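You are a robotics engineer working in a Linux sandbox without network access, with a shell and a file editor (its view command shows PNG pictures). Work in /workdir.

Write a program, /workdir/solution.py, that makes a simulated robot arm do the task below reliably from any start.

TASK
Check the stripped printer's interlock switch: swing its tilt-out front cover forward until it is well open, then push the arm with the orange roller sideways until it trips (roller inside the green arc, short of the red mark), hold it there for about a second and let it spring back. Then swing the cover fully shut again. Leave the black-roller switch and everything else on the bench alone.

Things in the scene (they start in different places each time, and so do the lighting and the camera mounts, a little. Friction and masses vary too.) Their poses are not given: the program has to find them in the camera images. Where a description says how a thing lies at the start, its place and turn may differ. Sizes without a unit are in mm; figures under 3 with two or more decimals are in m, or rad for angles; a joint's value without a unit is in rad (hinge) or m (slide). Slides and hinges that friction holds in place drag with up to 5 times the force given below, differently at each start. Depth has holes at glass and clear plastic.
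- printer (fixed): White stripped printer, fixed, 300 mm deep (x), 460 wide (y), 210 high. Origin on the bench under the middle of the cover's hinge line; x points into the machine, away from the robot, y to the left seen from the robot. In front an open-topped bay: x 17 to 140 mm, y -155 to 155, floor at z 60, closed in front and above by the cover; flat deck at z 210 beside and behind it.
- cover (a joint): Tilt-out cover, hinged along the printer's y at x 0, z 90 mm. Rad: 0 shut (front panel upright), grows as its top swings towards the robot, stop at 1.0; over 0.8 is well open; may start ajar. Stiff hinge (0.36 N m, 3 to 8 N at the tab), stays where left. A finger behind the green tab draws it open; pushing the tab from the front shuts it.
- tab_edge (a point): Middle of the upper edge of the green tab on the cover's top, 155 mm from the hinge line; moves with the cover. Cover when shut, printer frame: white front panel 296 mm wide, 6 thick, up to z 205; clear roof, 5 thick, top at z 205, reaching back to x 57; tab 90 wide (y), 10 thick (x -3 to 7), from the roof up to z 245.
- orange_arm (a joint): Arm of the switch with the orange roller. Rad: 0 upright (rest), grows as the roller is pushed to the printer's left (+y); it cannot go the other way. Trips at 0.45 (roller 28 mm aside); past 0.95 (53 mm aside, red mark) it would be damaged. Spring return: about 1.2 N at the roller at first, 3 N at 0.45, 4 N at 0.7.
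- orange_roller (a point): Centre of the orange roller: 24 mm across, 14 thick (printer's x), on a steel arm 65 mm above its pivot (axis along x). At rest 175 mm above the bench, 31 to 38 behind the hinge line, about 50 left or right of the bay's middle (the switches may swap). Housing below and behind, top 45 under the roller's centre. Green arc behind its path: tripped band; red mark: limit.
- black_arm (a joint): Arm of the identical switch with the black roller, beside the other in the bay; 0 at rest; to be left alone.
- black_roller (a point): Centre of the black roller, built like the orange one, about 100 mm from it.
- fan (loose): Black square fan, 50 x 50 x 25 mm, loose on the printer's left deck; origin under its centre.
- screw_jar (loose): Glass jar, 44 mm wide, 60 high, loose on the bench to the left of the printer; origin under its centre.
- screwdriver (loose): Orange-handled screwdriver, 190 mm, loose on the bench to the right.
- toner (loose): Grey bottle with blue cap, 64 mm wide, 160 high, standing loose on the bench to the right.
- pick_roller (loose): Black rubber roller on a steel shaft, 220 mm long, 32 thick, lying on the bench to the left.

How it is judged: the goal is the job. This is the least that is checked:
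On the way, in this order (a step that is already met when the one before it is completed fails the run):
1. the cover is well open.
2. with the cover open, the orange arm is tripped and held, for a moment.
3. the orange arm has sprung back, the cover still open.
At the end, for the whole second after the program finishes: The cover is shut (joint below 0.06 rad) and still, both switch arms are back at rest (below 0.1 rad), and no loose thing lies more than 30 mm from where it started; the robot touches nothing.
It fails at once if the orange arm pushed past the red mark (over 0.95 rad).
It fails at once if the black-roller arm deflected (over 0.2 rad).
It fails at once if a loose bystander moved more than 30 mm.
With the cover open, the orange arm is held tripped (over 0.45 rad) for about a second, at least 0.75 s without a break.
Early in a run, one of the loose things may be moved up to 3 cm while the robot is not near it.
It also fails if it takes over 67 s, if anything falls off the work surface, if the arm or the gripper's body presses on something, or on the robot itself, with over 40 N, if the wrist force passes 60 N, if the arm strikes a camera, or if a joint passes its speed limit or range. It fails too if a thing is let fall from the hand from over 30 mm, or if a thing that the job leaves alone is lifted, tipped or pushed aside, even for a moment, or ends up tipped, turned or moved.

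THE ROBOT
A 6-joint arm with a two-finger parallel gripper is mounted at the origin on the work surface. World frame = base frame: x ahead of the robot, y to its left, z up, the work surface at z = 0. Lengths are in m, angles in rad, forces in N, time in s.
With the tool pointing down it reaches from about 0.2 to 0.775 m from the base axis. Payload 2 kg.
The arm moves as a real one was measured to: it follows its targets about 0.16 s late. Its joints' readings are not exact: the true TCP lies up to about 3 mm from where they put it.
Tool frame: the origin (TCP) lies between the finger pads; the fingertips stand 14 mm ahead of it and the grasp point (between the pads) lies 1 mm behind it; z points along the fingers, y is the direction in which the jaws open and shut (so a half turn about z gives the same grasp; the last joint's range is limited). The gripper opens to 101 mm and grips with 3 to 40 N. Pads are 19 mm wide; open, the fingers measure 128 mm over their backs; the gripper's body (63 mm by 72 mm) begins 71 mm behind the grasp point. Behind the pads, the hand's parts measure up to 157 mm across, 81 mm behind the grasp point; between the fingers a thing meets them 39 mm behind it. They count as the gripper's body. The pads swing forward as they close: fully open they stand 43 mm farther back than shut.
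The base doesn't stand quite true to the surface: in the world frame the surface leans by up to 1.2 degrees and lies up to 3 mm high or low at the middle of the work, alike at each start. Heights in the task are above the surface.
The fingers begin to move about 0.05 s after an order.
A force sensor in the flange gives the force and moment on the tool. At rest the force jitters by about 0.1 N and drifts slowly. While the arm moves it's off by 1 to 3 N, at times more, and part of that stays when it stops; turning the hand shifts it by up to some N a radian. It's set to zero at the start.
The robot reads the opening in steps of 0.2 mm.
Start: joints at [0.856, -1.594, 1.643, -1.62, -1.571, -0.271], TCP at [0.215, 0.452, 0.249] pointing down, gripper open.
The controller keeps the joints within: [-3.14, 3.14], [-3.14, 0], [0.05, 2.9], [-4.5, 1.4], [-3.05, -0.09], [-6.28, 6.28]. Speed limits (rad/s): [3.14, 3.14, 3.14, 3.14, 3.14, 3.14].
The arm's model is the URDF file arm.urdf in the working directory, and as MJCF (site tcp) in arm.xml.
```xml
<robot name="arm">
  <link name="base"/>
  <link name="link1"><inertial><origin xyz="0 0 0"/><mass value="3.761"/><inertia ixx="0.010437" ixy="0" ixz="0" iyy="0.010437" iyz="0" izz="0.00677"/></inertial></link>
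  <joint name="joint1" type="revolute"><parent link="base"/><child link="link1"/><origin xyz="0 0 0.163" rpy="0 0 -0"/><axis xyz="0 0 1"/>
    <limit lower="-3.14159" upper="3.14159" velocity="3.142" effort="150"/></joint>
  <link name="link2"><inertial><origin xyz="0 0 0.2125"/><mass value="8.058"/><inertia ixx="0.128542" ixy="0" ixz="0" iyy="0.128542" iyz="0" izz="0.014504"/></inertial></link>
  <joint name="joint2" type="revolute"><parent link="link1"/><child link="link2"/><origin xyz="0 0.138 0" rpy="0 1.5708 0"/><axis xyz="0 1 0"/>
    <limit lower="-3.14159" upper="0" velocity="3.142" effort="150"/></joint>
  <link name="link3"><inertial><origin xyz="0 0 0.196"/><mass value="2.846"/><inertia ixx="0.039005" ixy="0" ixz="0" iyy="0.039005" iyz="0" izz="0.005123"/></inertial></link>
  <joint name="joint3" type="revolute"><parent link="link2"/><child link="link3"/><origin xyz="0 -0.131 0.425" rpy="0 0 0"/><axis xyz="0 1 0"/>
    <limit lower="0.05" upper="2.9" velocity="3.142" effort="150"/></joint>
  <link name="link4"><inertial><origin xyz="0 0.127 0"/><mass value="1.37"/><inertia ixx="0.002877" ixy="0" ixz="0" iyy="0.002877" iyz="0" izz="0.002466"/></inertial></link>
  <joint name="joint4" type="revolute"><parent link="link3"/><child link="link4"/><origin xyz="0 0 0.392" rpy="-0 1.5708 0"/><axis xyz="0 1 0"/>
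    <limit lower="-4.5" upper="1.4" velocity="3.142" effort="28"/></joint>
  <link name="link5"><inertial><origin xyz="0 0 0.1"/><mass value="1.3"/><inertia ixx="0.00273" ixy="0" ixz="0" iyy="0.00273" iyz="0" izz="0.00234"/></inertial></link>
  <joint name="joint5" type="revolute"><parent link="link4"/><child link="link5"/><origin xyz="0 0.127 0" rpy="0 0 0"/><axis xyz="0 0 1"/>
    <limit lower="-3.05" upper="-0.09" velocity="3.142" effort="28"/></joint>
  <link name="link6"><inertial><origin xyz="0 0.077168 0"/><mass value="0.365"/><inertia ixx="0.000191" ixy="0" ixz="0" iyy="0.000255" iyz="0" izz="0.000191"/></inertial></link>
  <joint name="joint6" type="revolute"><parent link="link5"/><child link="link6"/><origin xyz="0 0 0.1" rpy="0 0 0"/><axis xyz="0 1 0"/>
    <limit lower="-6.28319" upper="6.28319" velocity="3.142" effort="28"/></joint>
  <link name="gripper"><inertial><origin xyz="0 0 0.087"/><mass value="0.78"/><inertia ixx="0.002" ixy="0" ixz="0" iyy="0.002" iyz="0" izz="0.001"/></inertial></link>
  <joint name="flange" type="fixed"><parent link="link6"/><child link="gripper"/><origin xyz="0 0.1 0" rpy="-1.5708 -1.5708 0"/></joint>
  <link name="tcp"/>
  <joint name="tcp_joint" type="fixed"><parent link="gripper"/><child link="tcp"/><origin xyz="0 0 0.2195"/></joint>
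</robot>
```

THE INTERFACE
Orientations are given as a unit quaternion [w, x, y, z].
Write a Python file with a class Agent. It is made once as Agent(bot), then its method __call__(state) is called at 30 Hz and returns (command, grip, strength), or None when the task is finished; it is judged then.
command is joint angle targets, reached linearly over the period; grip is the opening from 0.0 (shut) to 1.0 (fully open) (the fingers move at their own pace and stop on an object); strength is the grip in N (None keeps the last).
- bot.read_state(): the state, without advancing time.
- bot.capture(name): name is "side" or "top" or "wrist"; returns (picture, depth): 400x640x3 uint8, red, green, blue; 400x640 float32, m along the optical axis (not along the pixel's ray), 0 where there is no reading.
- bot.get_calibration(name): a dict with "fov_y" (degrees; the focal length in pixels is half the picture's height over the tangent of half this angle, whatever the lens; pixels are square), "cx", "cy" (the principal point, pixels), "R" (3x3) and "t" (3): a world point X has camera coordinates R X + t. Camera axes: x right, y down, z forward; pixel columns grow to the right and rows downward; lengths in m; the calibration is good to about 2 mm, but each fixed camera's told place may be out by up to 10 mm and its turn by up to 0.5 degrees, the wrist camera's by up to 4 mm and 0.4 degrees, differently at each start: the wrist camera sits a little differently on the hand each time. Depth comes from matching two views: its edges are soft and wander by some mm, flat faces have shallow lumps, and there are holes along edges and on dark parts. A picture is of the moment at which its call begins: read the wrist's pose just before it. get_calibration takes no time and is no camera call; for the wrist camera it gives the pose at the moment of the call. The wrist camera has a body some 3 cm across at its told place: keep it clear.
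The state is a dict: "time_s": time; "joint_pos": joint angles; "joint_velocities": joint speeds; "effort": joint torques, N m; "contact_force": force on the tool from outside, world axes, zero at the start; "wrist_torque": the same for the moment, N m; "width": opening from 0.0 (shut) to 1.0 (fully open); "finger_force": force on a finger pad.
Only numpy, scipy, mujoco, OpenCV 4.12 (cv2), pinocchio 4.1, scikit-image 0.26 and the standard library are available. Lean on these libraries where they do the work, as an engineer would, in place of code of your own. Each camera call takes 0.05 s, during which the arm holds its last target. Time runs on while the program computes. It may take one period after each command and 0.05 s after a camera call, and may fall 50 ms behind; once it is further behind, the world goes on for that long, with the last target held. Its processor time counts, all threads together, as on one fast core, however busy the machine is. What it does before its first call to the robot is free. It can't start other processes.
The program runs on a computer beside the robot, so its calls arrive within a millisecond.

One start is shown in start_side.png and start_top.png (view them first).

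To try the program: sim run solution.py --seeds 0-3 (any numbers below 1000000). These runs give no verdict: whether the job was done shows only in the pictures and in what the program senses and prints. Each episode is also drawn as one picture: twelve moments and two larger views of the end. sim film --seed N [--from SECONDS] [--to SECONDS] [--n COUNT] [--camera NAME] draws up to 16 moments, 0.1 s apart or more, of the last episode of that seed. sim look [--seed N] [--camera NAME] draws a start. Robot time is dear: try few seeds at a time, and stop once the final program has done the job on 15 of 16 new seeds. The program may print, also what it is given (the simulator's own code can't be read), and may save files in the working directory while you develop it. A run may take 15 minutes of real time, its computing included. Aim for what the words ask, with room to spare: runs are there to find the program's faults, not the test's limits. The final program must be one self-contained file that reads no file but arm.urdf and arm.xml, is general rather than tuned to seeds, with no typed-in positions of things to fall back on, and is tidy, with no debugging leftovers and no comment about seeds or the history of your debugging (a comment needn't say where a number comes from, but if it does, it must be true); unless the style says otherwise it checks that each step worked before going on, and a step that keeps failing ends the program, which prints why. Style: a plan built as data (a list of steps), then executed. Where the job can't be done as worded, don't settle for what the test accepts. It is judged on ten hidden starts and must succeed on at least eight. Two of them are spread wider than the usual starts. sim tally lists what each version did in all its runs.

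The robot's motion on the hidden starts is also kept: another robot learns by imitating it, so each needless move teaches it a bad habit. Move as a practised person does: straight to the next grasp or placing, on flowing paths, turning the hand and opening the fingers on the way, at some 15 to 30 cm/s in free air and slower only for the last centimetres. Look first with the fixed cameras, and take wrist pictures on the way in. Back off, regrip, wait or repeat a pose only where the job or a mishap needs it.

View /workdir/start_side.png

View /workdir/start_top.png

```bash
cd /workdir; ls -la; cat arm.xml; sim --help; nproc
```

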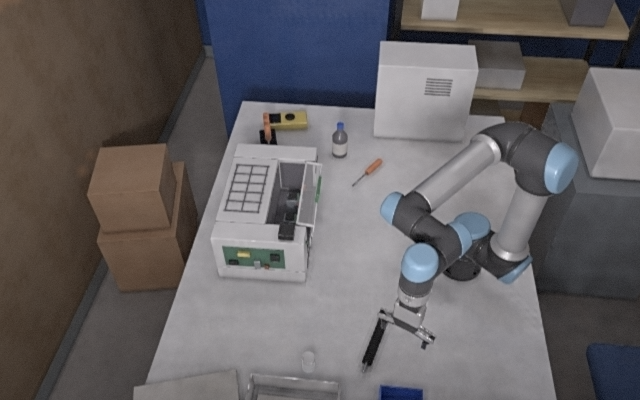

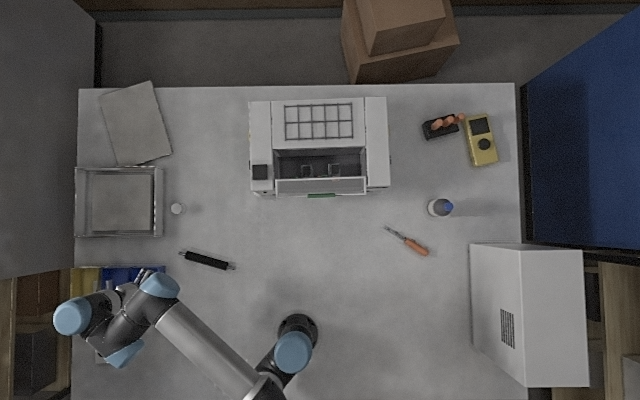

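```text
total 680
drwxr-xr-x  3 agent agent   4096 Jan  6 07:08 .
drwxr-xr-x 23 root  root    4096 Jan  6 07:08 ..
-rw-r--r--  1 agent agent   2854 Jan  1  1970 arm.urdf
-rw-r--r--  1 agent agent   1909 Jan  1  1970 arm.xml
drwxr-xr-x  2 agent agent   4096 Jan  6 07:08 pics
-rw-r--r--  1 agent agent 324953 Jan  1  1970 start_side.png
-rw-r--r--  1 agent agent 345145 Jan  1  1970 start_top.png
<mujoco model="arm">
  <compiler angle="radian" eulerseq="XYZ"/>
  <worldbody>
    <body name="link1" pos="0 0 0.163" euler="0 0 -0">
      <joint name="joint1" axis="0 0 1" range="-3.14159 3.14159" armature="2.91"/>
      <inertial pos="0 0 0" mass="3.761" fullinertia="0.010437 0.010437 0.00677 0 0 0"/>
      <body name="link2" pos="0 0.138 0" euler="0 1.5708 0">
        <joint name="joint2" axis="0 1 0" range="-3.14159 0" armature="2.91"/>
        <inertial pos="0 0 0.2125" mass="8.058" fullinertia="0.128542 0.128542 0.014504 0 0 0"/>
        <body name="link3" pos="0 -0.131 0.425" euler="0 0 0">
          <joint name="joint3" axis="0 1 0" range="0.05 2.9" armature="2.58"/>
          <inertial pos="0 0 0.196" mass="2.846" fullinertia="0.039005 0.039005 0.005123 0 0 0"/>
          <body name="link4" pos="0 0 0.392" euler="-0 1.5708 0">
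            <joint name="joint4" axis="0 1 0" range="-4.5 1.4" armature="0.302"/>
            <inertial pos="0 0.127 0" mass="1.37" fullinertia="0.002877 0.002877 0.002466 0 0 0"/>
            <body name="link5" pos="0 0.127 0" euler="0 0 0">
              <joint name="joint5" axis="0 0 1" range="-3.05 -0.09" armature="0.297"/>
              <inertial pos="0 0 0.1" mass="1.3" fullinertia="0.00273 0.00273 0.00234 0 0 0"/>
              <body name="link6" pos="0 0 0.1" euler="0 0 0">
                <joint name="joint6" axis="0 1 0" range="-6.28319 6.28319" armature="0.292"/>
                <inertial pos="0 0.077168 0" mass="0.365" fullinertia="0.000191 0.000255 0.000191 0 0 0"/>
                <body name="gripper" pos="0 0.1 0" euler="-1.5708 -1.5708 0">
                  <inertial pos="0 0 0.087" mass="0.78" diaginertia="0.002 0.002 0.001"/>
                  <site name="tcp" pos="0 0 0.2195"/>
                </body>
              </body>
            </body>
          </body>
        </body>
      </body>
    </body>
  </worldbody>
</mujoco>usage: sim [-h] {run,look,film,tally} ...

positional arguments:
  {run,look,film,tally}

options:
  -h, --help            show this help message and exit
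4
```

```bash
cd /workdir; for c in run look film tally; do sim $c --help; done; ls pics; python -c "import sys;print(sys.version)"; python -c "import matplotlib"
```

```bash
cd /workdir; mkdir -p dev data; cat > dev/grab.py <<'E'
import numpy as np, pickle, time, os
class Agent:
    def __init__(s,bot):
        s.bot=bot
    def __call__(s,state):
        d={'state':state}
        for n in ['top','side','wrist']:
            c=s.bot.get_calibration(n); d[n]=(s.bot.capture(n),c)
        print(state, {n:d[n][1] for n in ['top','side','wrist']})
        k=len(os.listdir('/workdir/data'))
        pickle.dump(d,open('/workdir/data/g%d_%d.pkl'%(k,os.getpid()),'wb'))
        return None
E
sim run dev/grab.py --seeds 0-0; ls data pics
```

```text
usage: sim run [-h] [--seeds SEEDS] [--film] program

positional arguments:
  program

options:
  -h, --help     show this help message and exit
  --seeds SEEDS
  --film
usage: sim look [-h] [--seed SEED] [--camera CAMERA]

options:
  -h, --help       show this help message and exit
  --seed SEED
  --camera CAMERA
usage: sim film [-h] [--seed SEED] [--from START] [--to STOP] [--n N]
                [--camera CAMERA]

options:
  -h, --help       show this help message and exit
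  --seed SEED
  --from START
  --to STOP
  --n N
  --camera CAMERA
usage: sim tally [-h] [program]

positional arguments:
  program

options:
  -h, --help  show this help message and exit
3.13.15 (main, Aug  5 2026, 12:25:43) [GCC 15.3.0]
Traceback (most recent call last):
  File "<string>", line 1, in <module>
    import matplotlib
ModuleNotFoundError: No module named 'matplotlib'
```

```text
seed 0: ran (1.45 s)
  peaks (forces smoothed over 0.04 s; joint_speed as a share of its limit): {'wrist_N': 0.02, 'joint_speed': 0.0}
  printed:
    {'time_s': 0.0, 'joint_pos': array([ 0.855684, -1.593912,  1.643436, -1.6203  , -1.5708  , -0.271344]), 'joint_velocities': array([ 0.00048746, -0.00062825, -0.00174948,  0.00018446, -0.00136947,
            0.00043082]), 'effort': array([ 4.11753168e-01, -2.17014425e+01, -2.25095710e+01, -2.40289866e+00,
            3.53008474e-02,  1.68242001e-03]), 'contact_force': array([0., 0., 0.]), 'wrist_torque': array([-5.20219994e-05, -7.31966152e-04,  4.42773938e-04]), 'finger_force': 0.0, 'width': 1.000327380952381} {'top': {'fov_y': 55.97937249647558, 'cx': 316.87472753149416, 'cy': 200.34502142072517, 'R': array([[ 0.008226  , -0.99993728,  0.00760042],
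           [-0.99708259, -0.00877884, -0.07582372],
           [ 0.07588569, -0.00695453, -0.99709227]]), 't': array([-0.10306312,  0.50026293,  1.40774017])}, 'side': {'fov_y': 40.08997109094261, 'cx': 315.48413255290444, 'cy': 202.02622468194772, 'R': array([[-0.99314786, -0.11610786, -0.01327746],
           [-0.07586311,  0.72695287, -0.68248393],
           [ 0.08889384, -0.67680019, -0.73077999]]), 't': array([0.47382926, 0.21107007, 1.91088273])}, 'wrist': {'fov_y': 55.599794076098114, 'cx': 325.0315636631663, 'cy': 198.28345107579503, 'R': array([[ 9.03229812e-01, -4.29157080e-01, -3.28278067e-04],
           [-3.90082322e-01, -8.21309152e-01,  4.16277621e-01],
           [-1.78918106e-01, -3.75866302e-01, -9.09237502e-01]]), 't': array([-0.02200196,  0.37113193,  0.61981884])}}
1 run
data:
g0_922.pkl

pics:
```

```bash
cd /workdir; sim run dev/grab.py --seeds 1-7 | grep seed; ls data pics; cat > dev/v.py <<'E'
import pickle,glob,cv2,numpy as np
rows=[]
for f in sorted(glob.glob('data/g*.pkl')):
    d=pickle.load(open(f,'rb'))
    (im,dep),c=d['top']
    print(f,-c['R'].T@c['t'],c['fov_y'], -d['side'][1]['R'].T@d['side'][1]['t'])
    a=cv2.resize(im[60:260,200:440,::-1],None,fx=2,fy=2,interpolation=cv2.INTER_CUBIC)
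    rows.append(a)
cv2.imwrite('pics/a.png',np.vstack([np.hstack(rows[:4]),np.hstack(rows[4:8])]))
import mujoco
m=mujoco.MjModel.from_xml_path('arm.xml');D=mujoco.MjData(m)
for f in sorted(glob.glob('data/g*.pkl'))[:3]:
    d=pickle.load(open(f,'rb'));D.qpos[:]=d['state']['joint_pos'];mujoco.mj_kinematics(m,D)
    R=D.site_xmat[0].reshape(3,3);p=D.site_xpos[0];c=d['wrist'][1]
    print(R,p,R.T@(-c['R'].T@c['t']-p),R.T@c['R'].T)
cv2.imwrite('pics/w.png',d['wrist'][0][0][...,::-1])
E
python dev/v.py
```

```text
seed 1: ran (1.45 s)
seed 2: ran (1.45 s)
seed 3: ran (1.45 s)
seed 4: ran (1.45 s)
seed 5: ran (1.45 s)
seed 6: ran (1.45 s)
seed 7: ran (1.45 s)
data:
g0_922.pkl
g1_1073.pkl
g2_1072.pkl
g3_1074.pkl
g4_1076.pkl
g5_1580.pkl
g6_1583.pkl
g7_1586.pkl

pics:
data/g0_922.pkl [ 0.39282393 -0.08887476  1.44236196] 55.97937249647558 [0.31672924 1.1948631  1.54677804]
data/g1_1073.pkl [ 0.38878964 -0.09739473  1.42680104] 55.97937249647558 [0.31935006 1.20530043 1.55186016]
data/g2_1072.pkl [ 0.38754981 -0.06687365  1.42080366] 55.97937249647558 [0.33337114 1.1918514  1.5433502 ]
data/g3_1074.pkl [ 0.416757   -0.10038238  1.45930676] 55.97937249647558 [0.33413386 1.2091598  1.54159149]
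data/g4_1076.pkl [ 0.40473357 -0.0964376   1.44335022] 55.97937249647558 [0.30975276 1.20193899 1.54113391]
data/g5_1580.pkl [ 0.39301212 -0.08885879  1.45197436] 55.97937249647558 [0.32081787 1.19119027 1.56368173]
data/g6_1583.pkl [ 0.3835002  -0.08322405  1.42136197] 55.97937249647558 [0.3167694  1.22224918 1.53624416]
data/g7_1586.pkl [ 0.37126777 -0.08970166  1.43027371] 55.97937249647558 [0.30844465 1.19113194 1.54296989]
[[ 4.29342515e-01  9.03141741e-01 -1.20546156e-05]
 [ 9.03141741e-01 -4.29342515e-01 -2.48794039e-05]
 [-2.76451872e-05 -2.05240667e-07 -1.00000000e+00]] [0.21467337 0.45154742 0.24897682] [ 0.09548419  0.02200199 -0.16008722] [[ 2.05295955e-04 -9.09249011e-01 -4.16252560e-01]
 [ 9.99999925e-01  3.23223935e-04 -2.12839781e-04]
 [ 3.28067151e-04 -4.16252485e-01  9.09249009e-01]]
[[ 4.29364190e-01  9.03131437e-01 -2.99292214e-06]
 [ 9.03131436e-01 -4.29364190e-01 -3.27482132e-05]
 [-3.08609945e-05  1.13579080e-05 -9.99999999e-01]] [0.21466128 0.45156291 0.24897705] [ 0.09547951  0.02202373 -0.16007736] [[ 2.29297015e-04 -9.09250342e-01 -4.16249641e-01]
 [ 9.99999916e-01  3.49858797e-04 -2.13362910e-04]
 [ 3.39628898e-04 -4.16249557e-01  9.09250346e-01]]
[[ 4.29364191e-01  9.03131437e-01 -5.37809954e-06]
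 [ 9.03131437e-01 -4.29364191e-01  1.10920473e-06]
 [-1.30740569e-06 -5.33338356e-06 -1.00000000e+00]] [0.21467151 0.45156875 0.24898415] [ 0.09546953  0.02201212 -0.16007362] [[ 2.29287421e-04 -9.09238040e-01 -4.16276512e-01]
 [ 9.99999922e-01  3.42911009e-04 -1.98186368e-04]
 [ 3.22944384e-04 -4.16276434e-01  9.09238047e-01]]
```

View /workdir/pics/a.png

View /workdir/pics/w.png

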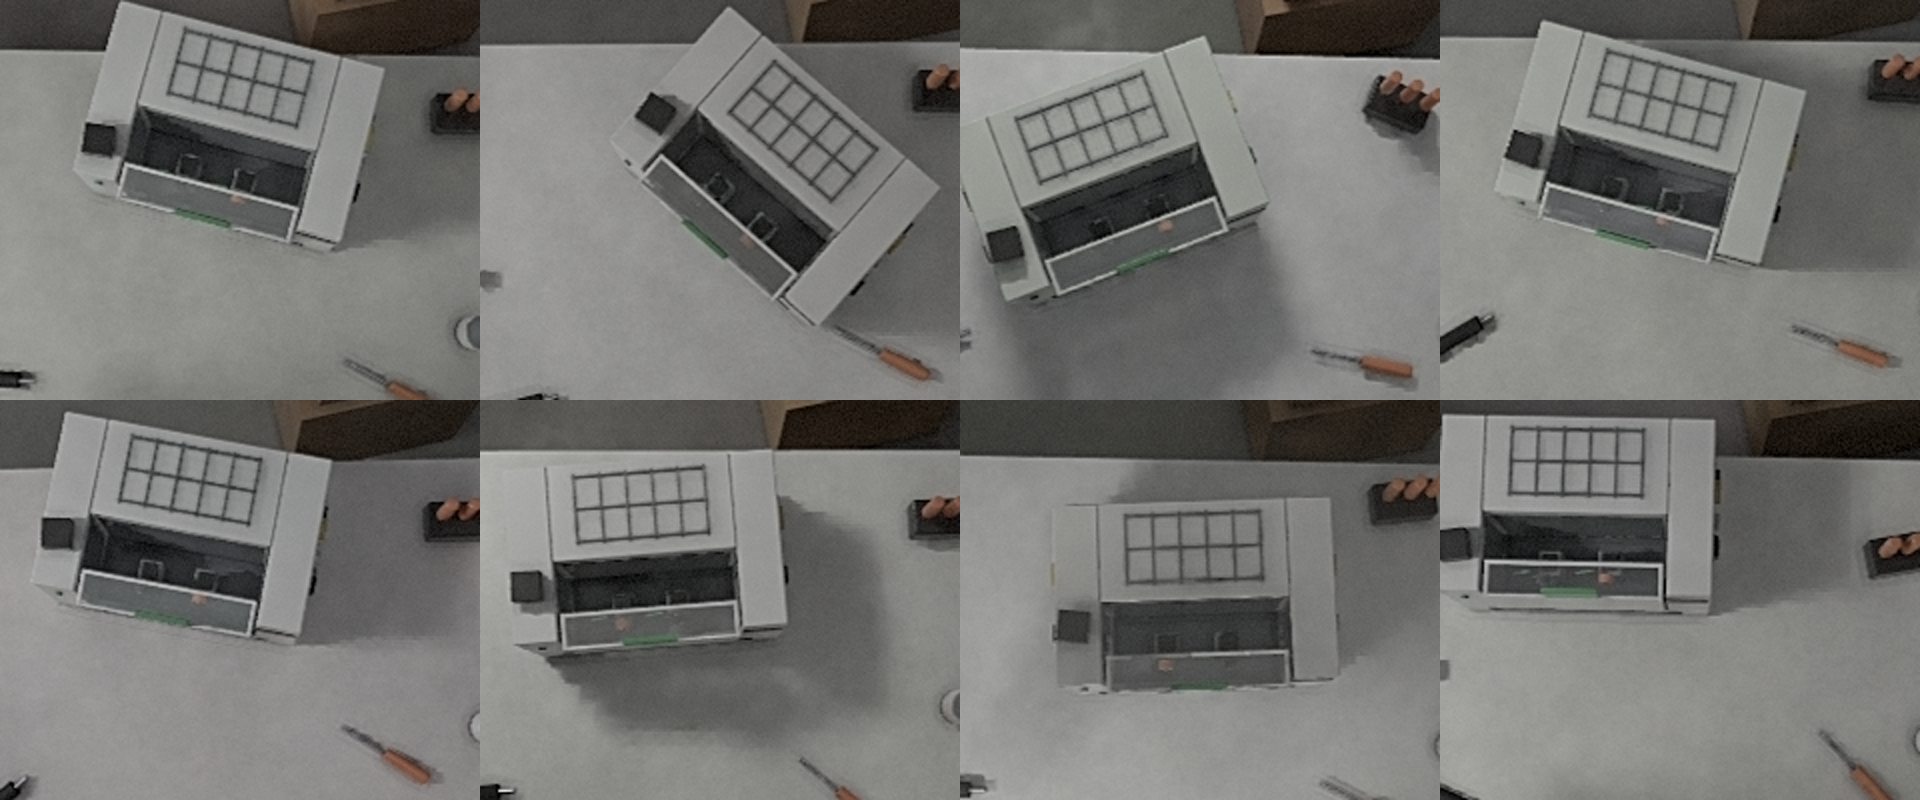

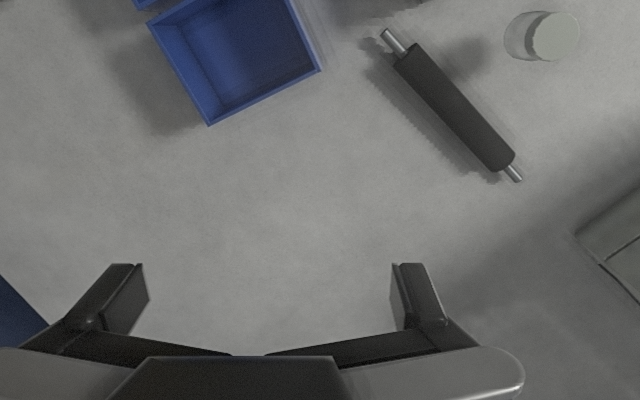

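```bash
cd /workdir; cat > dev/v2.py <<'E'
import pickle,glob,cv2,numpy as np
def cloud(dep,c):
    f=200/np.tan(np.radians(c['fov_y'])/2);v,u=np.mgrid[:400,:640]
    P=np.dstack([(u-c['cx'])/f*dep,(v-c['cy'])/f*dep,dep])
    return (P-c['t'])@c['R']
if __name__=='__main__':
  rows=[]
  for f in sorted(glob.glob('data/g*.pkl'))[:4]:
    d=pickle.load(open(f,'rb'))
    (im,dep),c=d['top']
    X=cloud(dep,c);z=X[...,2]
    a=cv2.applyColorMap(np.clip((z+.03)/.32*255,0,255).astype('uint8'),cv2.COLORMAP_TURBO);a[dep==0]=0
    rows.append(a)
  cv2.imwrite('pics/a.png',np.vstack([np.hstack(rows[:2]),np.hstack(rows[2:4])]))
  d=pickle.load(open(sorted(glob.glob('data/g*.pkl'))[0],'rb'))
  cv2.imwrite('pics/w.png',np.hstack([cv2.resize(d['side'][0][0][130:300,190:360,::-1],None,fx=5,fy=5,interpolation=cv2.INTER_CUBIC),cv2.resize(d['side'][0][0][220:390,320:490,::-1],None,fx=5,fy=5,interpolation=cv2.INTER_CUBIC)]))
E
python dev/v2.py; sim look --seed 0 --camera x
```

View /workdir/pics/a.png

View /workdir/pics/w.png

```text
refused: cameras: side, top, wrist
```

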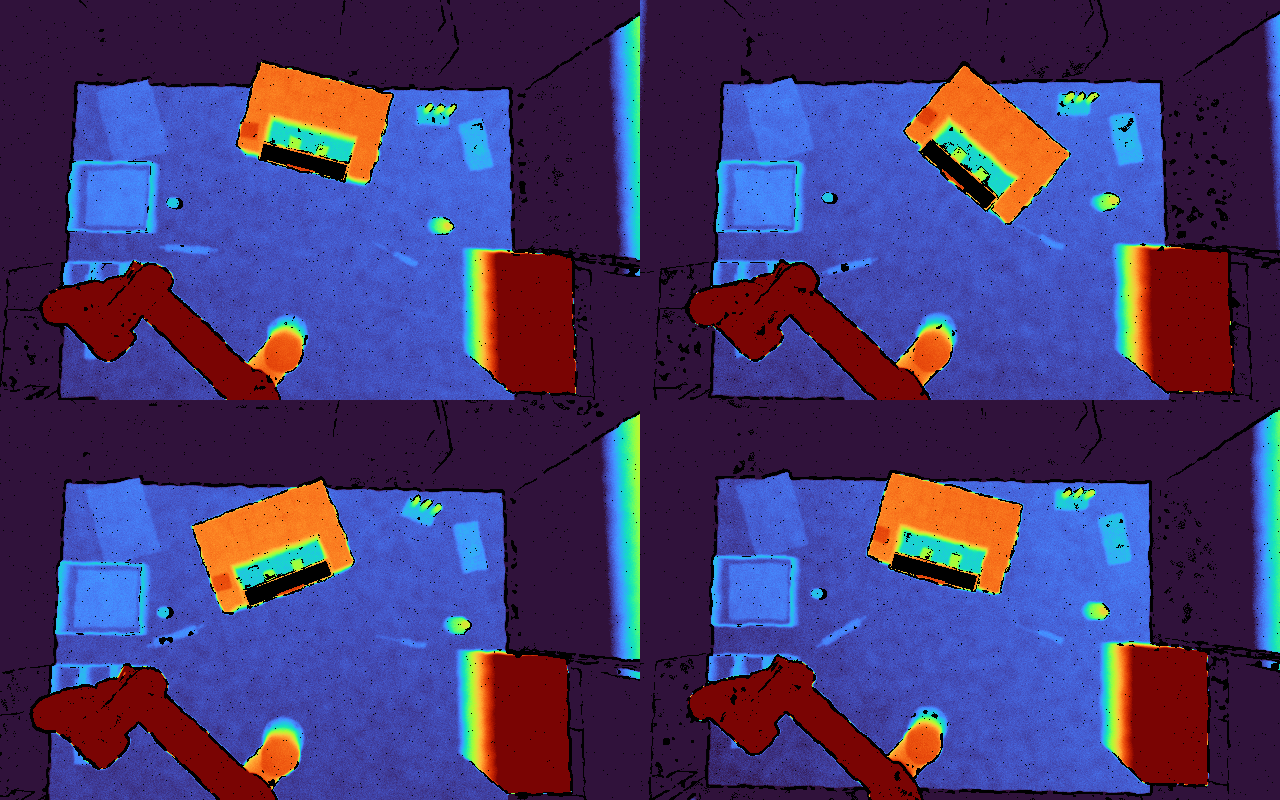

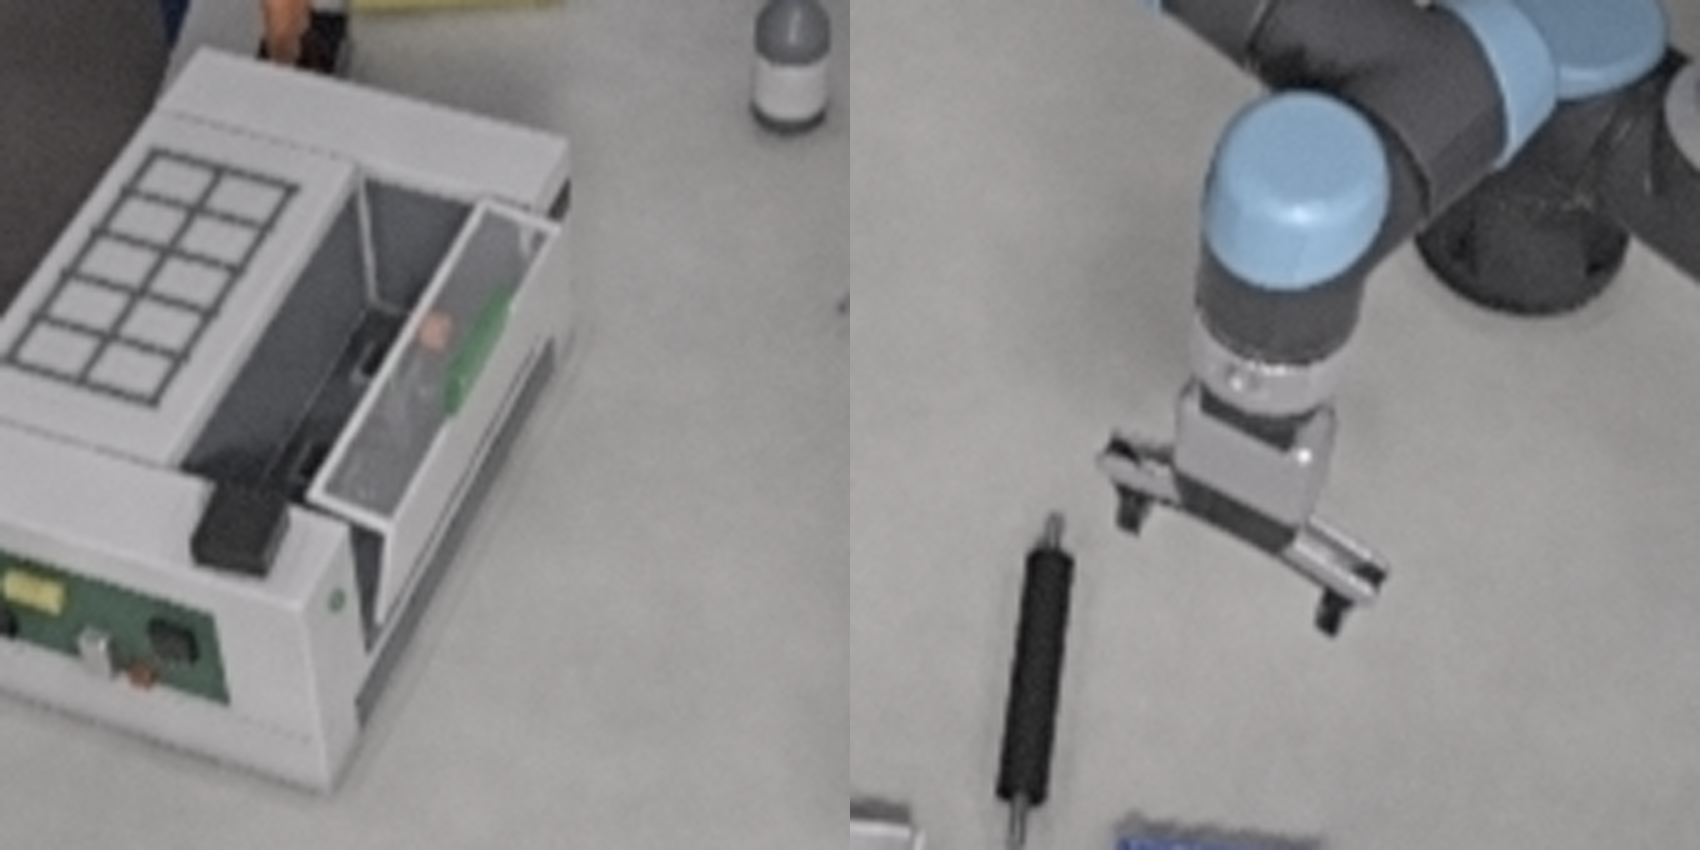

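```bash
cd /workdir; cat > dev/c.py <<'E'
import pickle,glob,cv2,numpy as np,sys
sys.path.insert(0,'/workdir/dev')
from v2 import cloud
def coarse(im,dep,c):
    X=cloud(dep,c);z=X[...,2]
    m=((z>.185)&(z<.25)&(dep>0)).astype('uint8')
    m=cv2.morphologyEx(m,cv2.MORPH_OPEN,np.ones((3,3)))
    n,l,st,_=cv2.connectedComponentsWithStats(m)
    k=1+np.argmax(st[1:,4]);P=X[l==k]
    (cx,cy),(w,h),a=cv2.minAreaRect(P[:,:2].astype('f4'))
    a=np.radians(a)+(np.pi/2 if w>h else 0)
    ex=np.array([np.cos(a),np.sin(a)])
    if ex@(P[:,:2].mean(0)-[cx,cy])<0: ex=-ex
    R=np.array([[ex[0],-ex[1],0],[ex[1],ex[0],0],[0,0,1]])
    return R,np.array([cx,cy,0]),X,(w,h),np.median(P[:,2]),P
if __name__=='__main__':
  for f in sorted(glob.glob('data/g*.pkl')):
    d=pickle.load(open(f,'rb'));(im,dep),c=d['top']
    R,o,X,wh,z,P=coarse(im,dep,c)
    Q=(P-o)@R
    mid=Q[(abs(Q[:,1])<.1)&(Q[:,0]>-.07)]
    hsv=cv2.cvtColor(im,cv2.COLOR_RGB2HSV);L=(X-o)@R
    g=(hsv[...,0]>50)&(hsv[...,0]<85)&(hsv[...,1]>70)&(dep>0)&(abs(L[...,1])<.07)&(abs(L[...,0])<.3)
    pl=np.linalg.lstsq(np.c_[P[:,:2],np.ones(len(P))],P[:,2],rcond=None)[0]
    print(np.round(o-.15*R[:,0],3),round(np.degrees(np.arctan2(R[1,0],R[0,0])),1),np.round(wh,3),round(z,3),np.percentile(mid[:,0],.5).round(3),g.sum(),np.median(L[g],0).round(3),pl.round(3))
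E
python dev/c.py
cat > dev/explore.py <<'E'
import numpy as np, pickle, os, sys, mujoco
from scipy.spatial.transform import Rotation as Rot
import cv2
def cloud(dep,c):
    f=200/np.tan(np.radians(c['fov_y'])/2);v,u=np.mgrid[:400,:640]
    P=np.dstack([(u-c['cx'])/f*dep,(v-c['cy'])/f*dep,dep])
    return (P-c['t'])@c['R']
E
sed -n '/^def coarse/,/return R/p' dev/c.py >> dev/explore.py
cat >> dev/explore.py <<'E'
M=mujoco.MjModel.from_xml_path('arm.xml');D=mujoco.MjData(M)
def ik(q,p,R):
    q=q.copy();J=np.zeros((6,6))
    for _ in range(40):
        D.qpos[:]=q;mujoco.mj_kinematics(M,D);mujoco.mj_comPos(M,D)
        e=np.r_[p-D.site_xpos[0],Rot.from_matrix(R@D.site_xmat[0].reshape(3,3).T).as_rotvec()]
        mujoco.mj_jacSite(M,D,J[:3],J[3:],0);dq=np.linalg.solve(J,e);q+=dq*min(1,.3/max(abs(dq).max(),1e-9))
    return q
class Agent:
    def __init__(s,bot): s.bot=bot;s.g=s.run()
    def __call__(s,st):
        s.st=st;return next(s.g,None)
    def run(s):
        b=s.bot;c=b.get_calibration('top');im,dep=b.capture('top')
        R,o,*_=coarse(im,dep,c);o=o-.15*R[:,0]
        q=s.st['joint_pos'].copy();out=[]
        for p,sg in [((-.1,.1,.38),1),((.0,0,.34),1),((.02,0,.29),1),((.02,0,.29),-1),((.0,0,.36),-1),((-.06,0,.34),-1)]:
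            Rt=R@np.diag([sg,-sg,-1.])
            q1=ik(q,o+R@p,Rt)
            n=int(30*max(1,abs(q1-q).max()/1.0))
            for t in np.linspace(0,1,n): yield q+(q1-q)*t*t*(3-2*t),0.,40
            q=q1
            for _ in range(10): yield q,0.,40
            c=b.get_calibration('wrist');out.append((b.capture('wrist'),c,s.st,R,o));print(q)
        pickle.dump(out,open('/workdir/data/e.pkl','wb'))
E
sim run dev/explore.py --seeds 0-0; ls pics
python - <<'E'
import pickle,cv2,numpy as np,sys
sys.path.insert(0,'dev');from v2 import cloud
o=pickle.load(open('data/e.pkl','rb'))
a=[x[0][0][...,::-1] for x in o]
cv2.imwrite('pics/a.png',np.vstack([np.hstack(a[:3]),np.hstack(a[3:])]))
a=[]
for x in o:
    z=cloud(x[0][1],x[1])[...,2];b=cv2.applyColorMap(np.clip((z-.05)/.25*255,0,255).astype('uint8'),cv2.COLORMAP_TURBO);b[x[0][1]==0]=0;a.append(b)
cv2.imwrite('pics/w.png',np.vstack([np.hstack(a[:3]),np.hstack(a[3:])]))
E
```

View /workdir/pics/a.png

View /workdir/pics/w.png

```text
[ 0.616 -0.049  0.   ] -14.3 [0.468 0.312] 0.216 -0.019 1 [-0.175 -0.013  0.237] [ 0.009 -0.001  0.208]
[ 0.563 -0.069  0.   ] -41.7 [0.473 0.308] 0.217 -0.021 1 [-0.168 -0.018  0.243] [ 0.018 -0.001  0.204]
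[ 0.53  -0.009  0.   ] 22.4 [0.308 0.468] 0.211 -0.019 1 [-0.093 -0.045  0.131] [0.011 0.005 0.203]
[ 0.559 -0.025  0.   ] -14.9 [0.469 0.31 ] 0.216 -0.019 15 [-0.17  -0.009  0.235] [ 0.008 -0.009  0.208]
[0.625 0.007 0.   ] -12.5 [0.462 0.305] 0.208 -0.018 0 [nan nan nan] [ 0.013 -0.002  0.197]
[ 0.559 -0.001  0.   ] 4.0 [0.3   0.464] 0.208 -0.02 0 [nan nan nan] [ 0.012 -0.     0.199]
[ 0.502 -0.115  0.   ] 2.8 [0.309 0.47 ] 0.213 -0.022 0 [nan nan nan] [ 0.017 -0.006  0.201]
[0.63  0.094 0.   ] 0.5 [0.309 0.468] 0.214 -0.019 0 [nan nan nan] [ 0.018 -0.005  0.199]
seed 0: ran (11.78 s)
  peaks (forces smoothed over 0.04 s; joint_speed as a share of its limit): {'wrist_N': 2.92, 'joint_speed': 0.48}
  printed:
    [-0.11363    -1.43439845  1.13545324 -1.27185897 -1.57079269  0.13605768]
    [-0.29753643 -1.27985919  1.04987203 -1.34081634 -1.57079266 -0.04784875]
    [-0.29600248 -1.24962132  1.13910502 -1.4602872  -1.57079266 -0.0463148 ]
    [-0.2960013  -1.24962101  1.1391047  -1.46028753 -1.5708     -3.18790628]
    [-0.29753521 -1.2656779   0.97823603 -1.28336197 -1.5708     -3.18944019]
    [-0.30281759 -1.43318244  1.23931861 -1.37694003 -1.57079999 -3.19472257]
seed 0 drawn, picture: /workdir/pics/film_9_0.png
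1 run
a.png
film_9_0.png
w.png
numpy/_core/fromnumeric.py:3860: RuntimeWarning: Mean of empty slice.
  return _methods._mean(a, axis=axis, dtype=dtype,
numpy/_core/_methods.py:136: RuntimeWarning: invalid value encountered in divide
  ret = um.true_divide(
```

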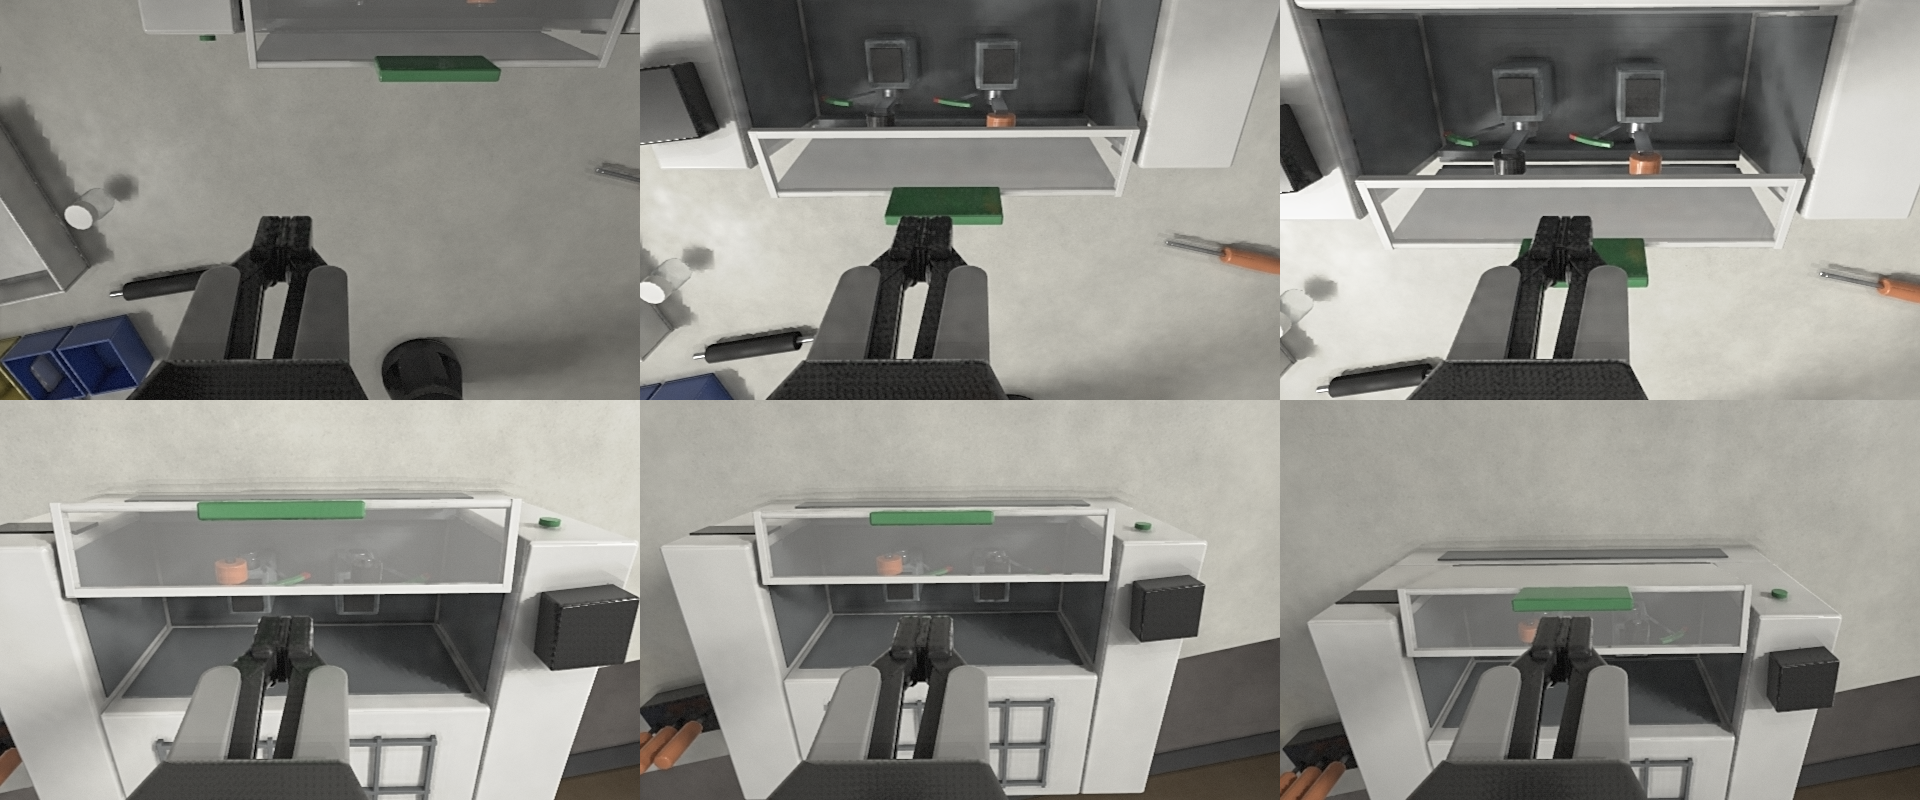

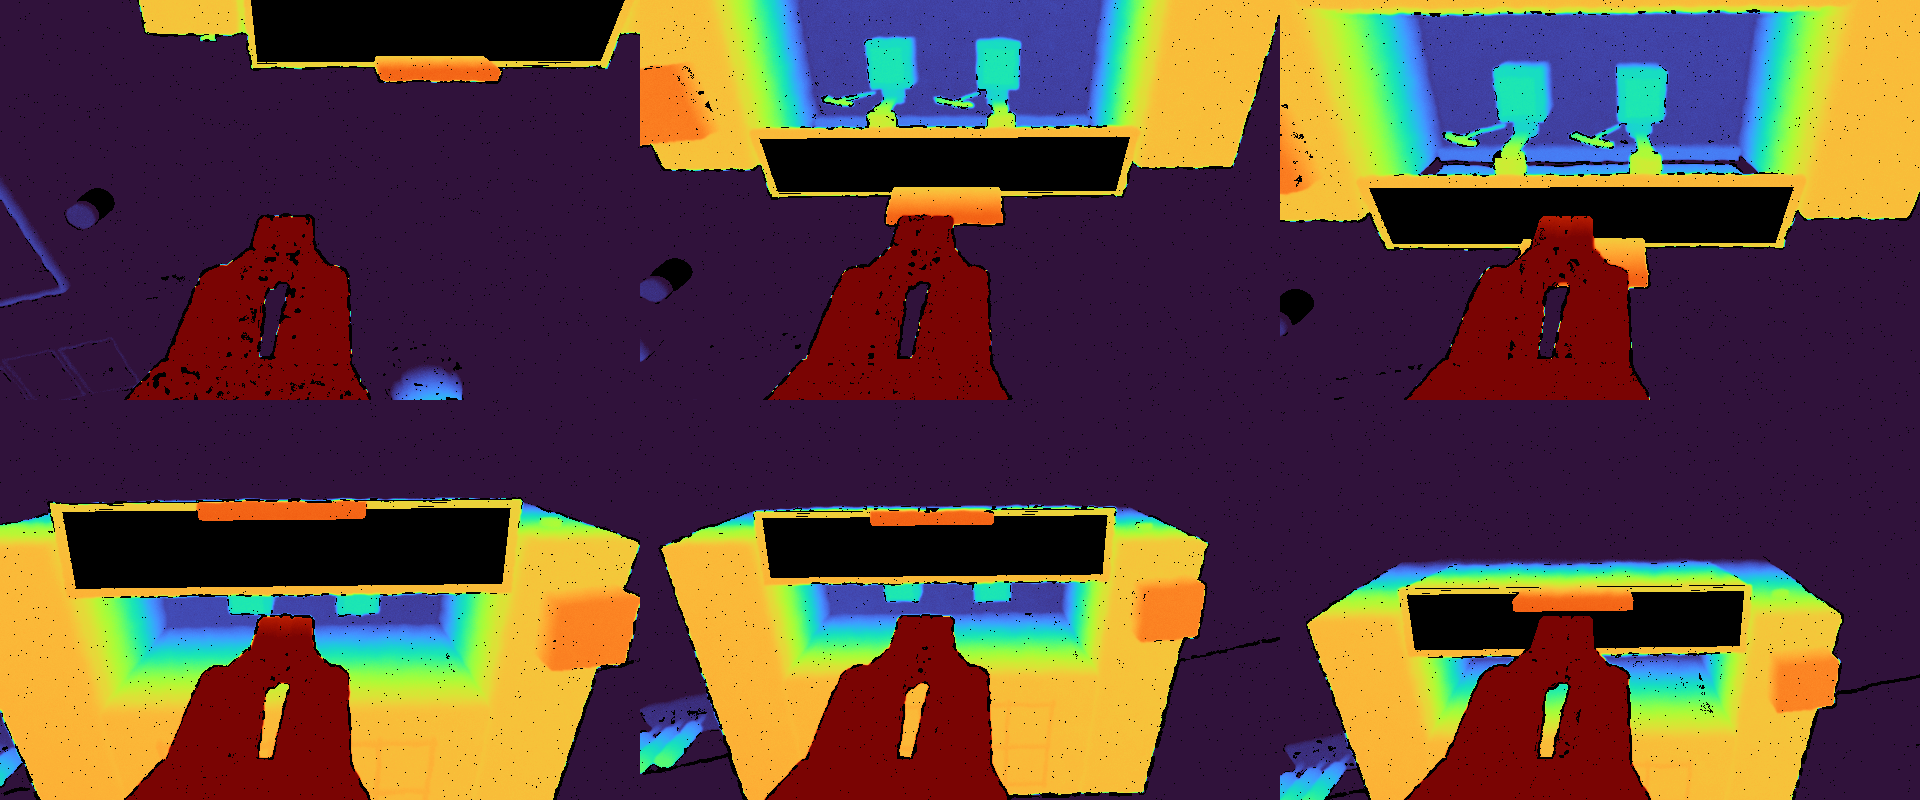

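```bash
cd /workdir; cat > dev/p.py <<'E'
import pickle,cv2,numpy as np,sys,mujoco
sys.path.insert(0,'dev');from v2 import cloud
def plot(P,C,xr,yr,s=3):
    W=int((xr[1]-xr[0])*s);H=int((yr[1]-yr[0])*s);im=np.full((H,W,3),(255,235,220),'uint8')
    for x in range(xr[0],xr[1],10):
        cv2.line(im,(int((x-xr[0])*s),0),(int((x-xr[0])*s),H),(230,200,180))
        if x%20==0:cv2.putText(im,str(x),(int((x-xr[0])*s),H-4),0,.4,(0,0,255))
    for y in range(yr[0],yr[1],10):
        cv2.line(im,(0,int((yr[1]-y)*s)),(W,int((yr[1]-y)*s)),(230,200,180));cv2.putText(im,str(y),(0,int((yr[1]-y)*s)),0,.4,(0,0,255))
    u=((P[:,0]*1e3-xr[0])*s).astype(int);v=((yr[1]-P[:,1]*1e3)*s).astype(int);k=(u>=0)&(u<W-1)&(v>=0)&(v<H-1)
    for a in(0,1):
        for b in (0,1): im[v[k]+a,u[k]+b]=C[k][:,::-1]
    return im
def tile(l):
    H=max(i.shape[0] for i in l);return np.hstack([np.pad(i,((0,H-i.shape[0]),(0,5),(0,0))) for i in l])
if __name__=='__main__':
    o=pickle.load(open('data/e.pkl','rb'))
    m=mujoco.MjModel.from_xml_path('arm.xml');D=mujoco.MjData(m)
    Ps=[];Cs=[]
    for (im,dep),c,st,R,oo in o:
        X=cloud(dep,c);k=dep>0;Ps.append((X[k]-oo)@R);Cs.append(im[k])
    (im,dep),c,st,R,oo=o[0];D.qpos[:]=st['joint_pos'];mujoco.mj_kinematics(m,D);print(st['width'])
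    T=(cloud(dep,c)[dep>0]-D.site_xpos[0])@D.site_xmat[0].reshape(3,3);C=im[dep>0]
    P=np.vstack([Ps[i] for i in (1,2,4,5)]);Cc=np.vstack([Cs[i] for i in (1,2,4,5)])
    k=abs(P[:,1])<.13;k3=Ps[2][:,2]<.26;k4=k3&(Ps[2][:,2]>.1)&(Ps[2][:,2]<.2)&(Ps[2][:,0]<.1)
    k5=abs(P[:,1])>.17
    a=tile([plot(P[k][:,[0,2]],Cc[k],(-60,160),(40,260)),plot(P[k5][:,[0,2]],Cc[k5],(-60,60),(40,260)),plot(T[:,[1,2]],C,(-60,60),(-100,30),4),plot(T[:,[0,2]],C,(-20,50),(-100,30),4)])
    b=tile([plot(Ps[2][k3][:,[1,0]],Cs[2][k3],(-180,180),(-50,160)),plot(Ps[2][k4][:,[1,2]],Cs[2][k4],(-90,120),(100,200))])
    W=max(a.shape[1],b.shape[1]);cv2.imwrite('pics/a.png',np.vstack([np.pad(i,((0,0),(0,W-i.shape[1]),(0,0))) for i in(a,b)]))
E
python dev/p.py
```

View /workdir/pics/a.png

View /workdir/pics/film_9_0.png

```text
-0.0
```

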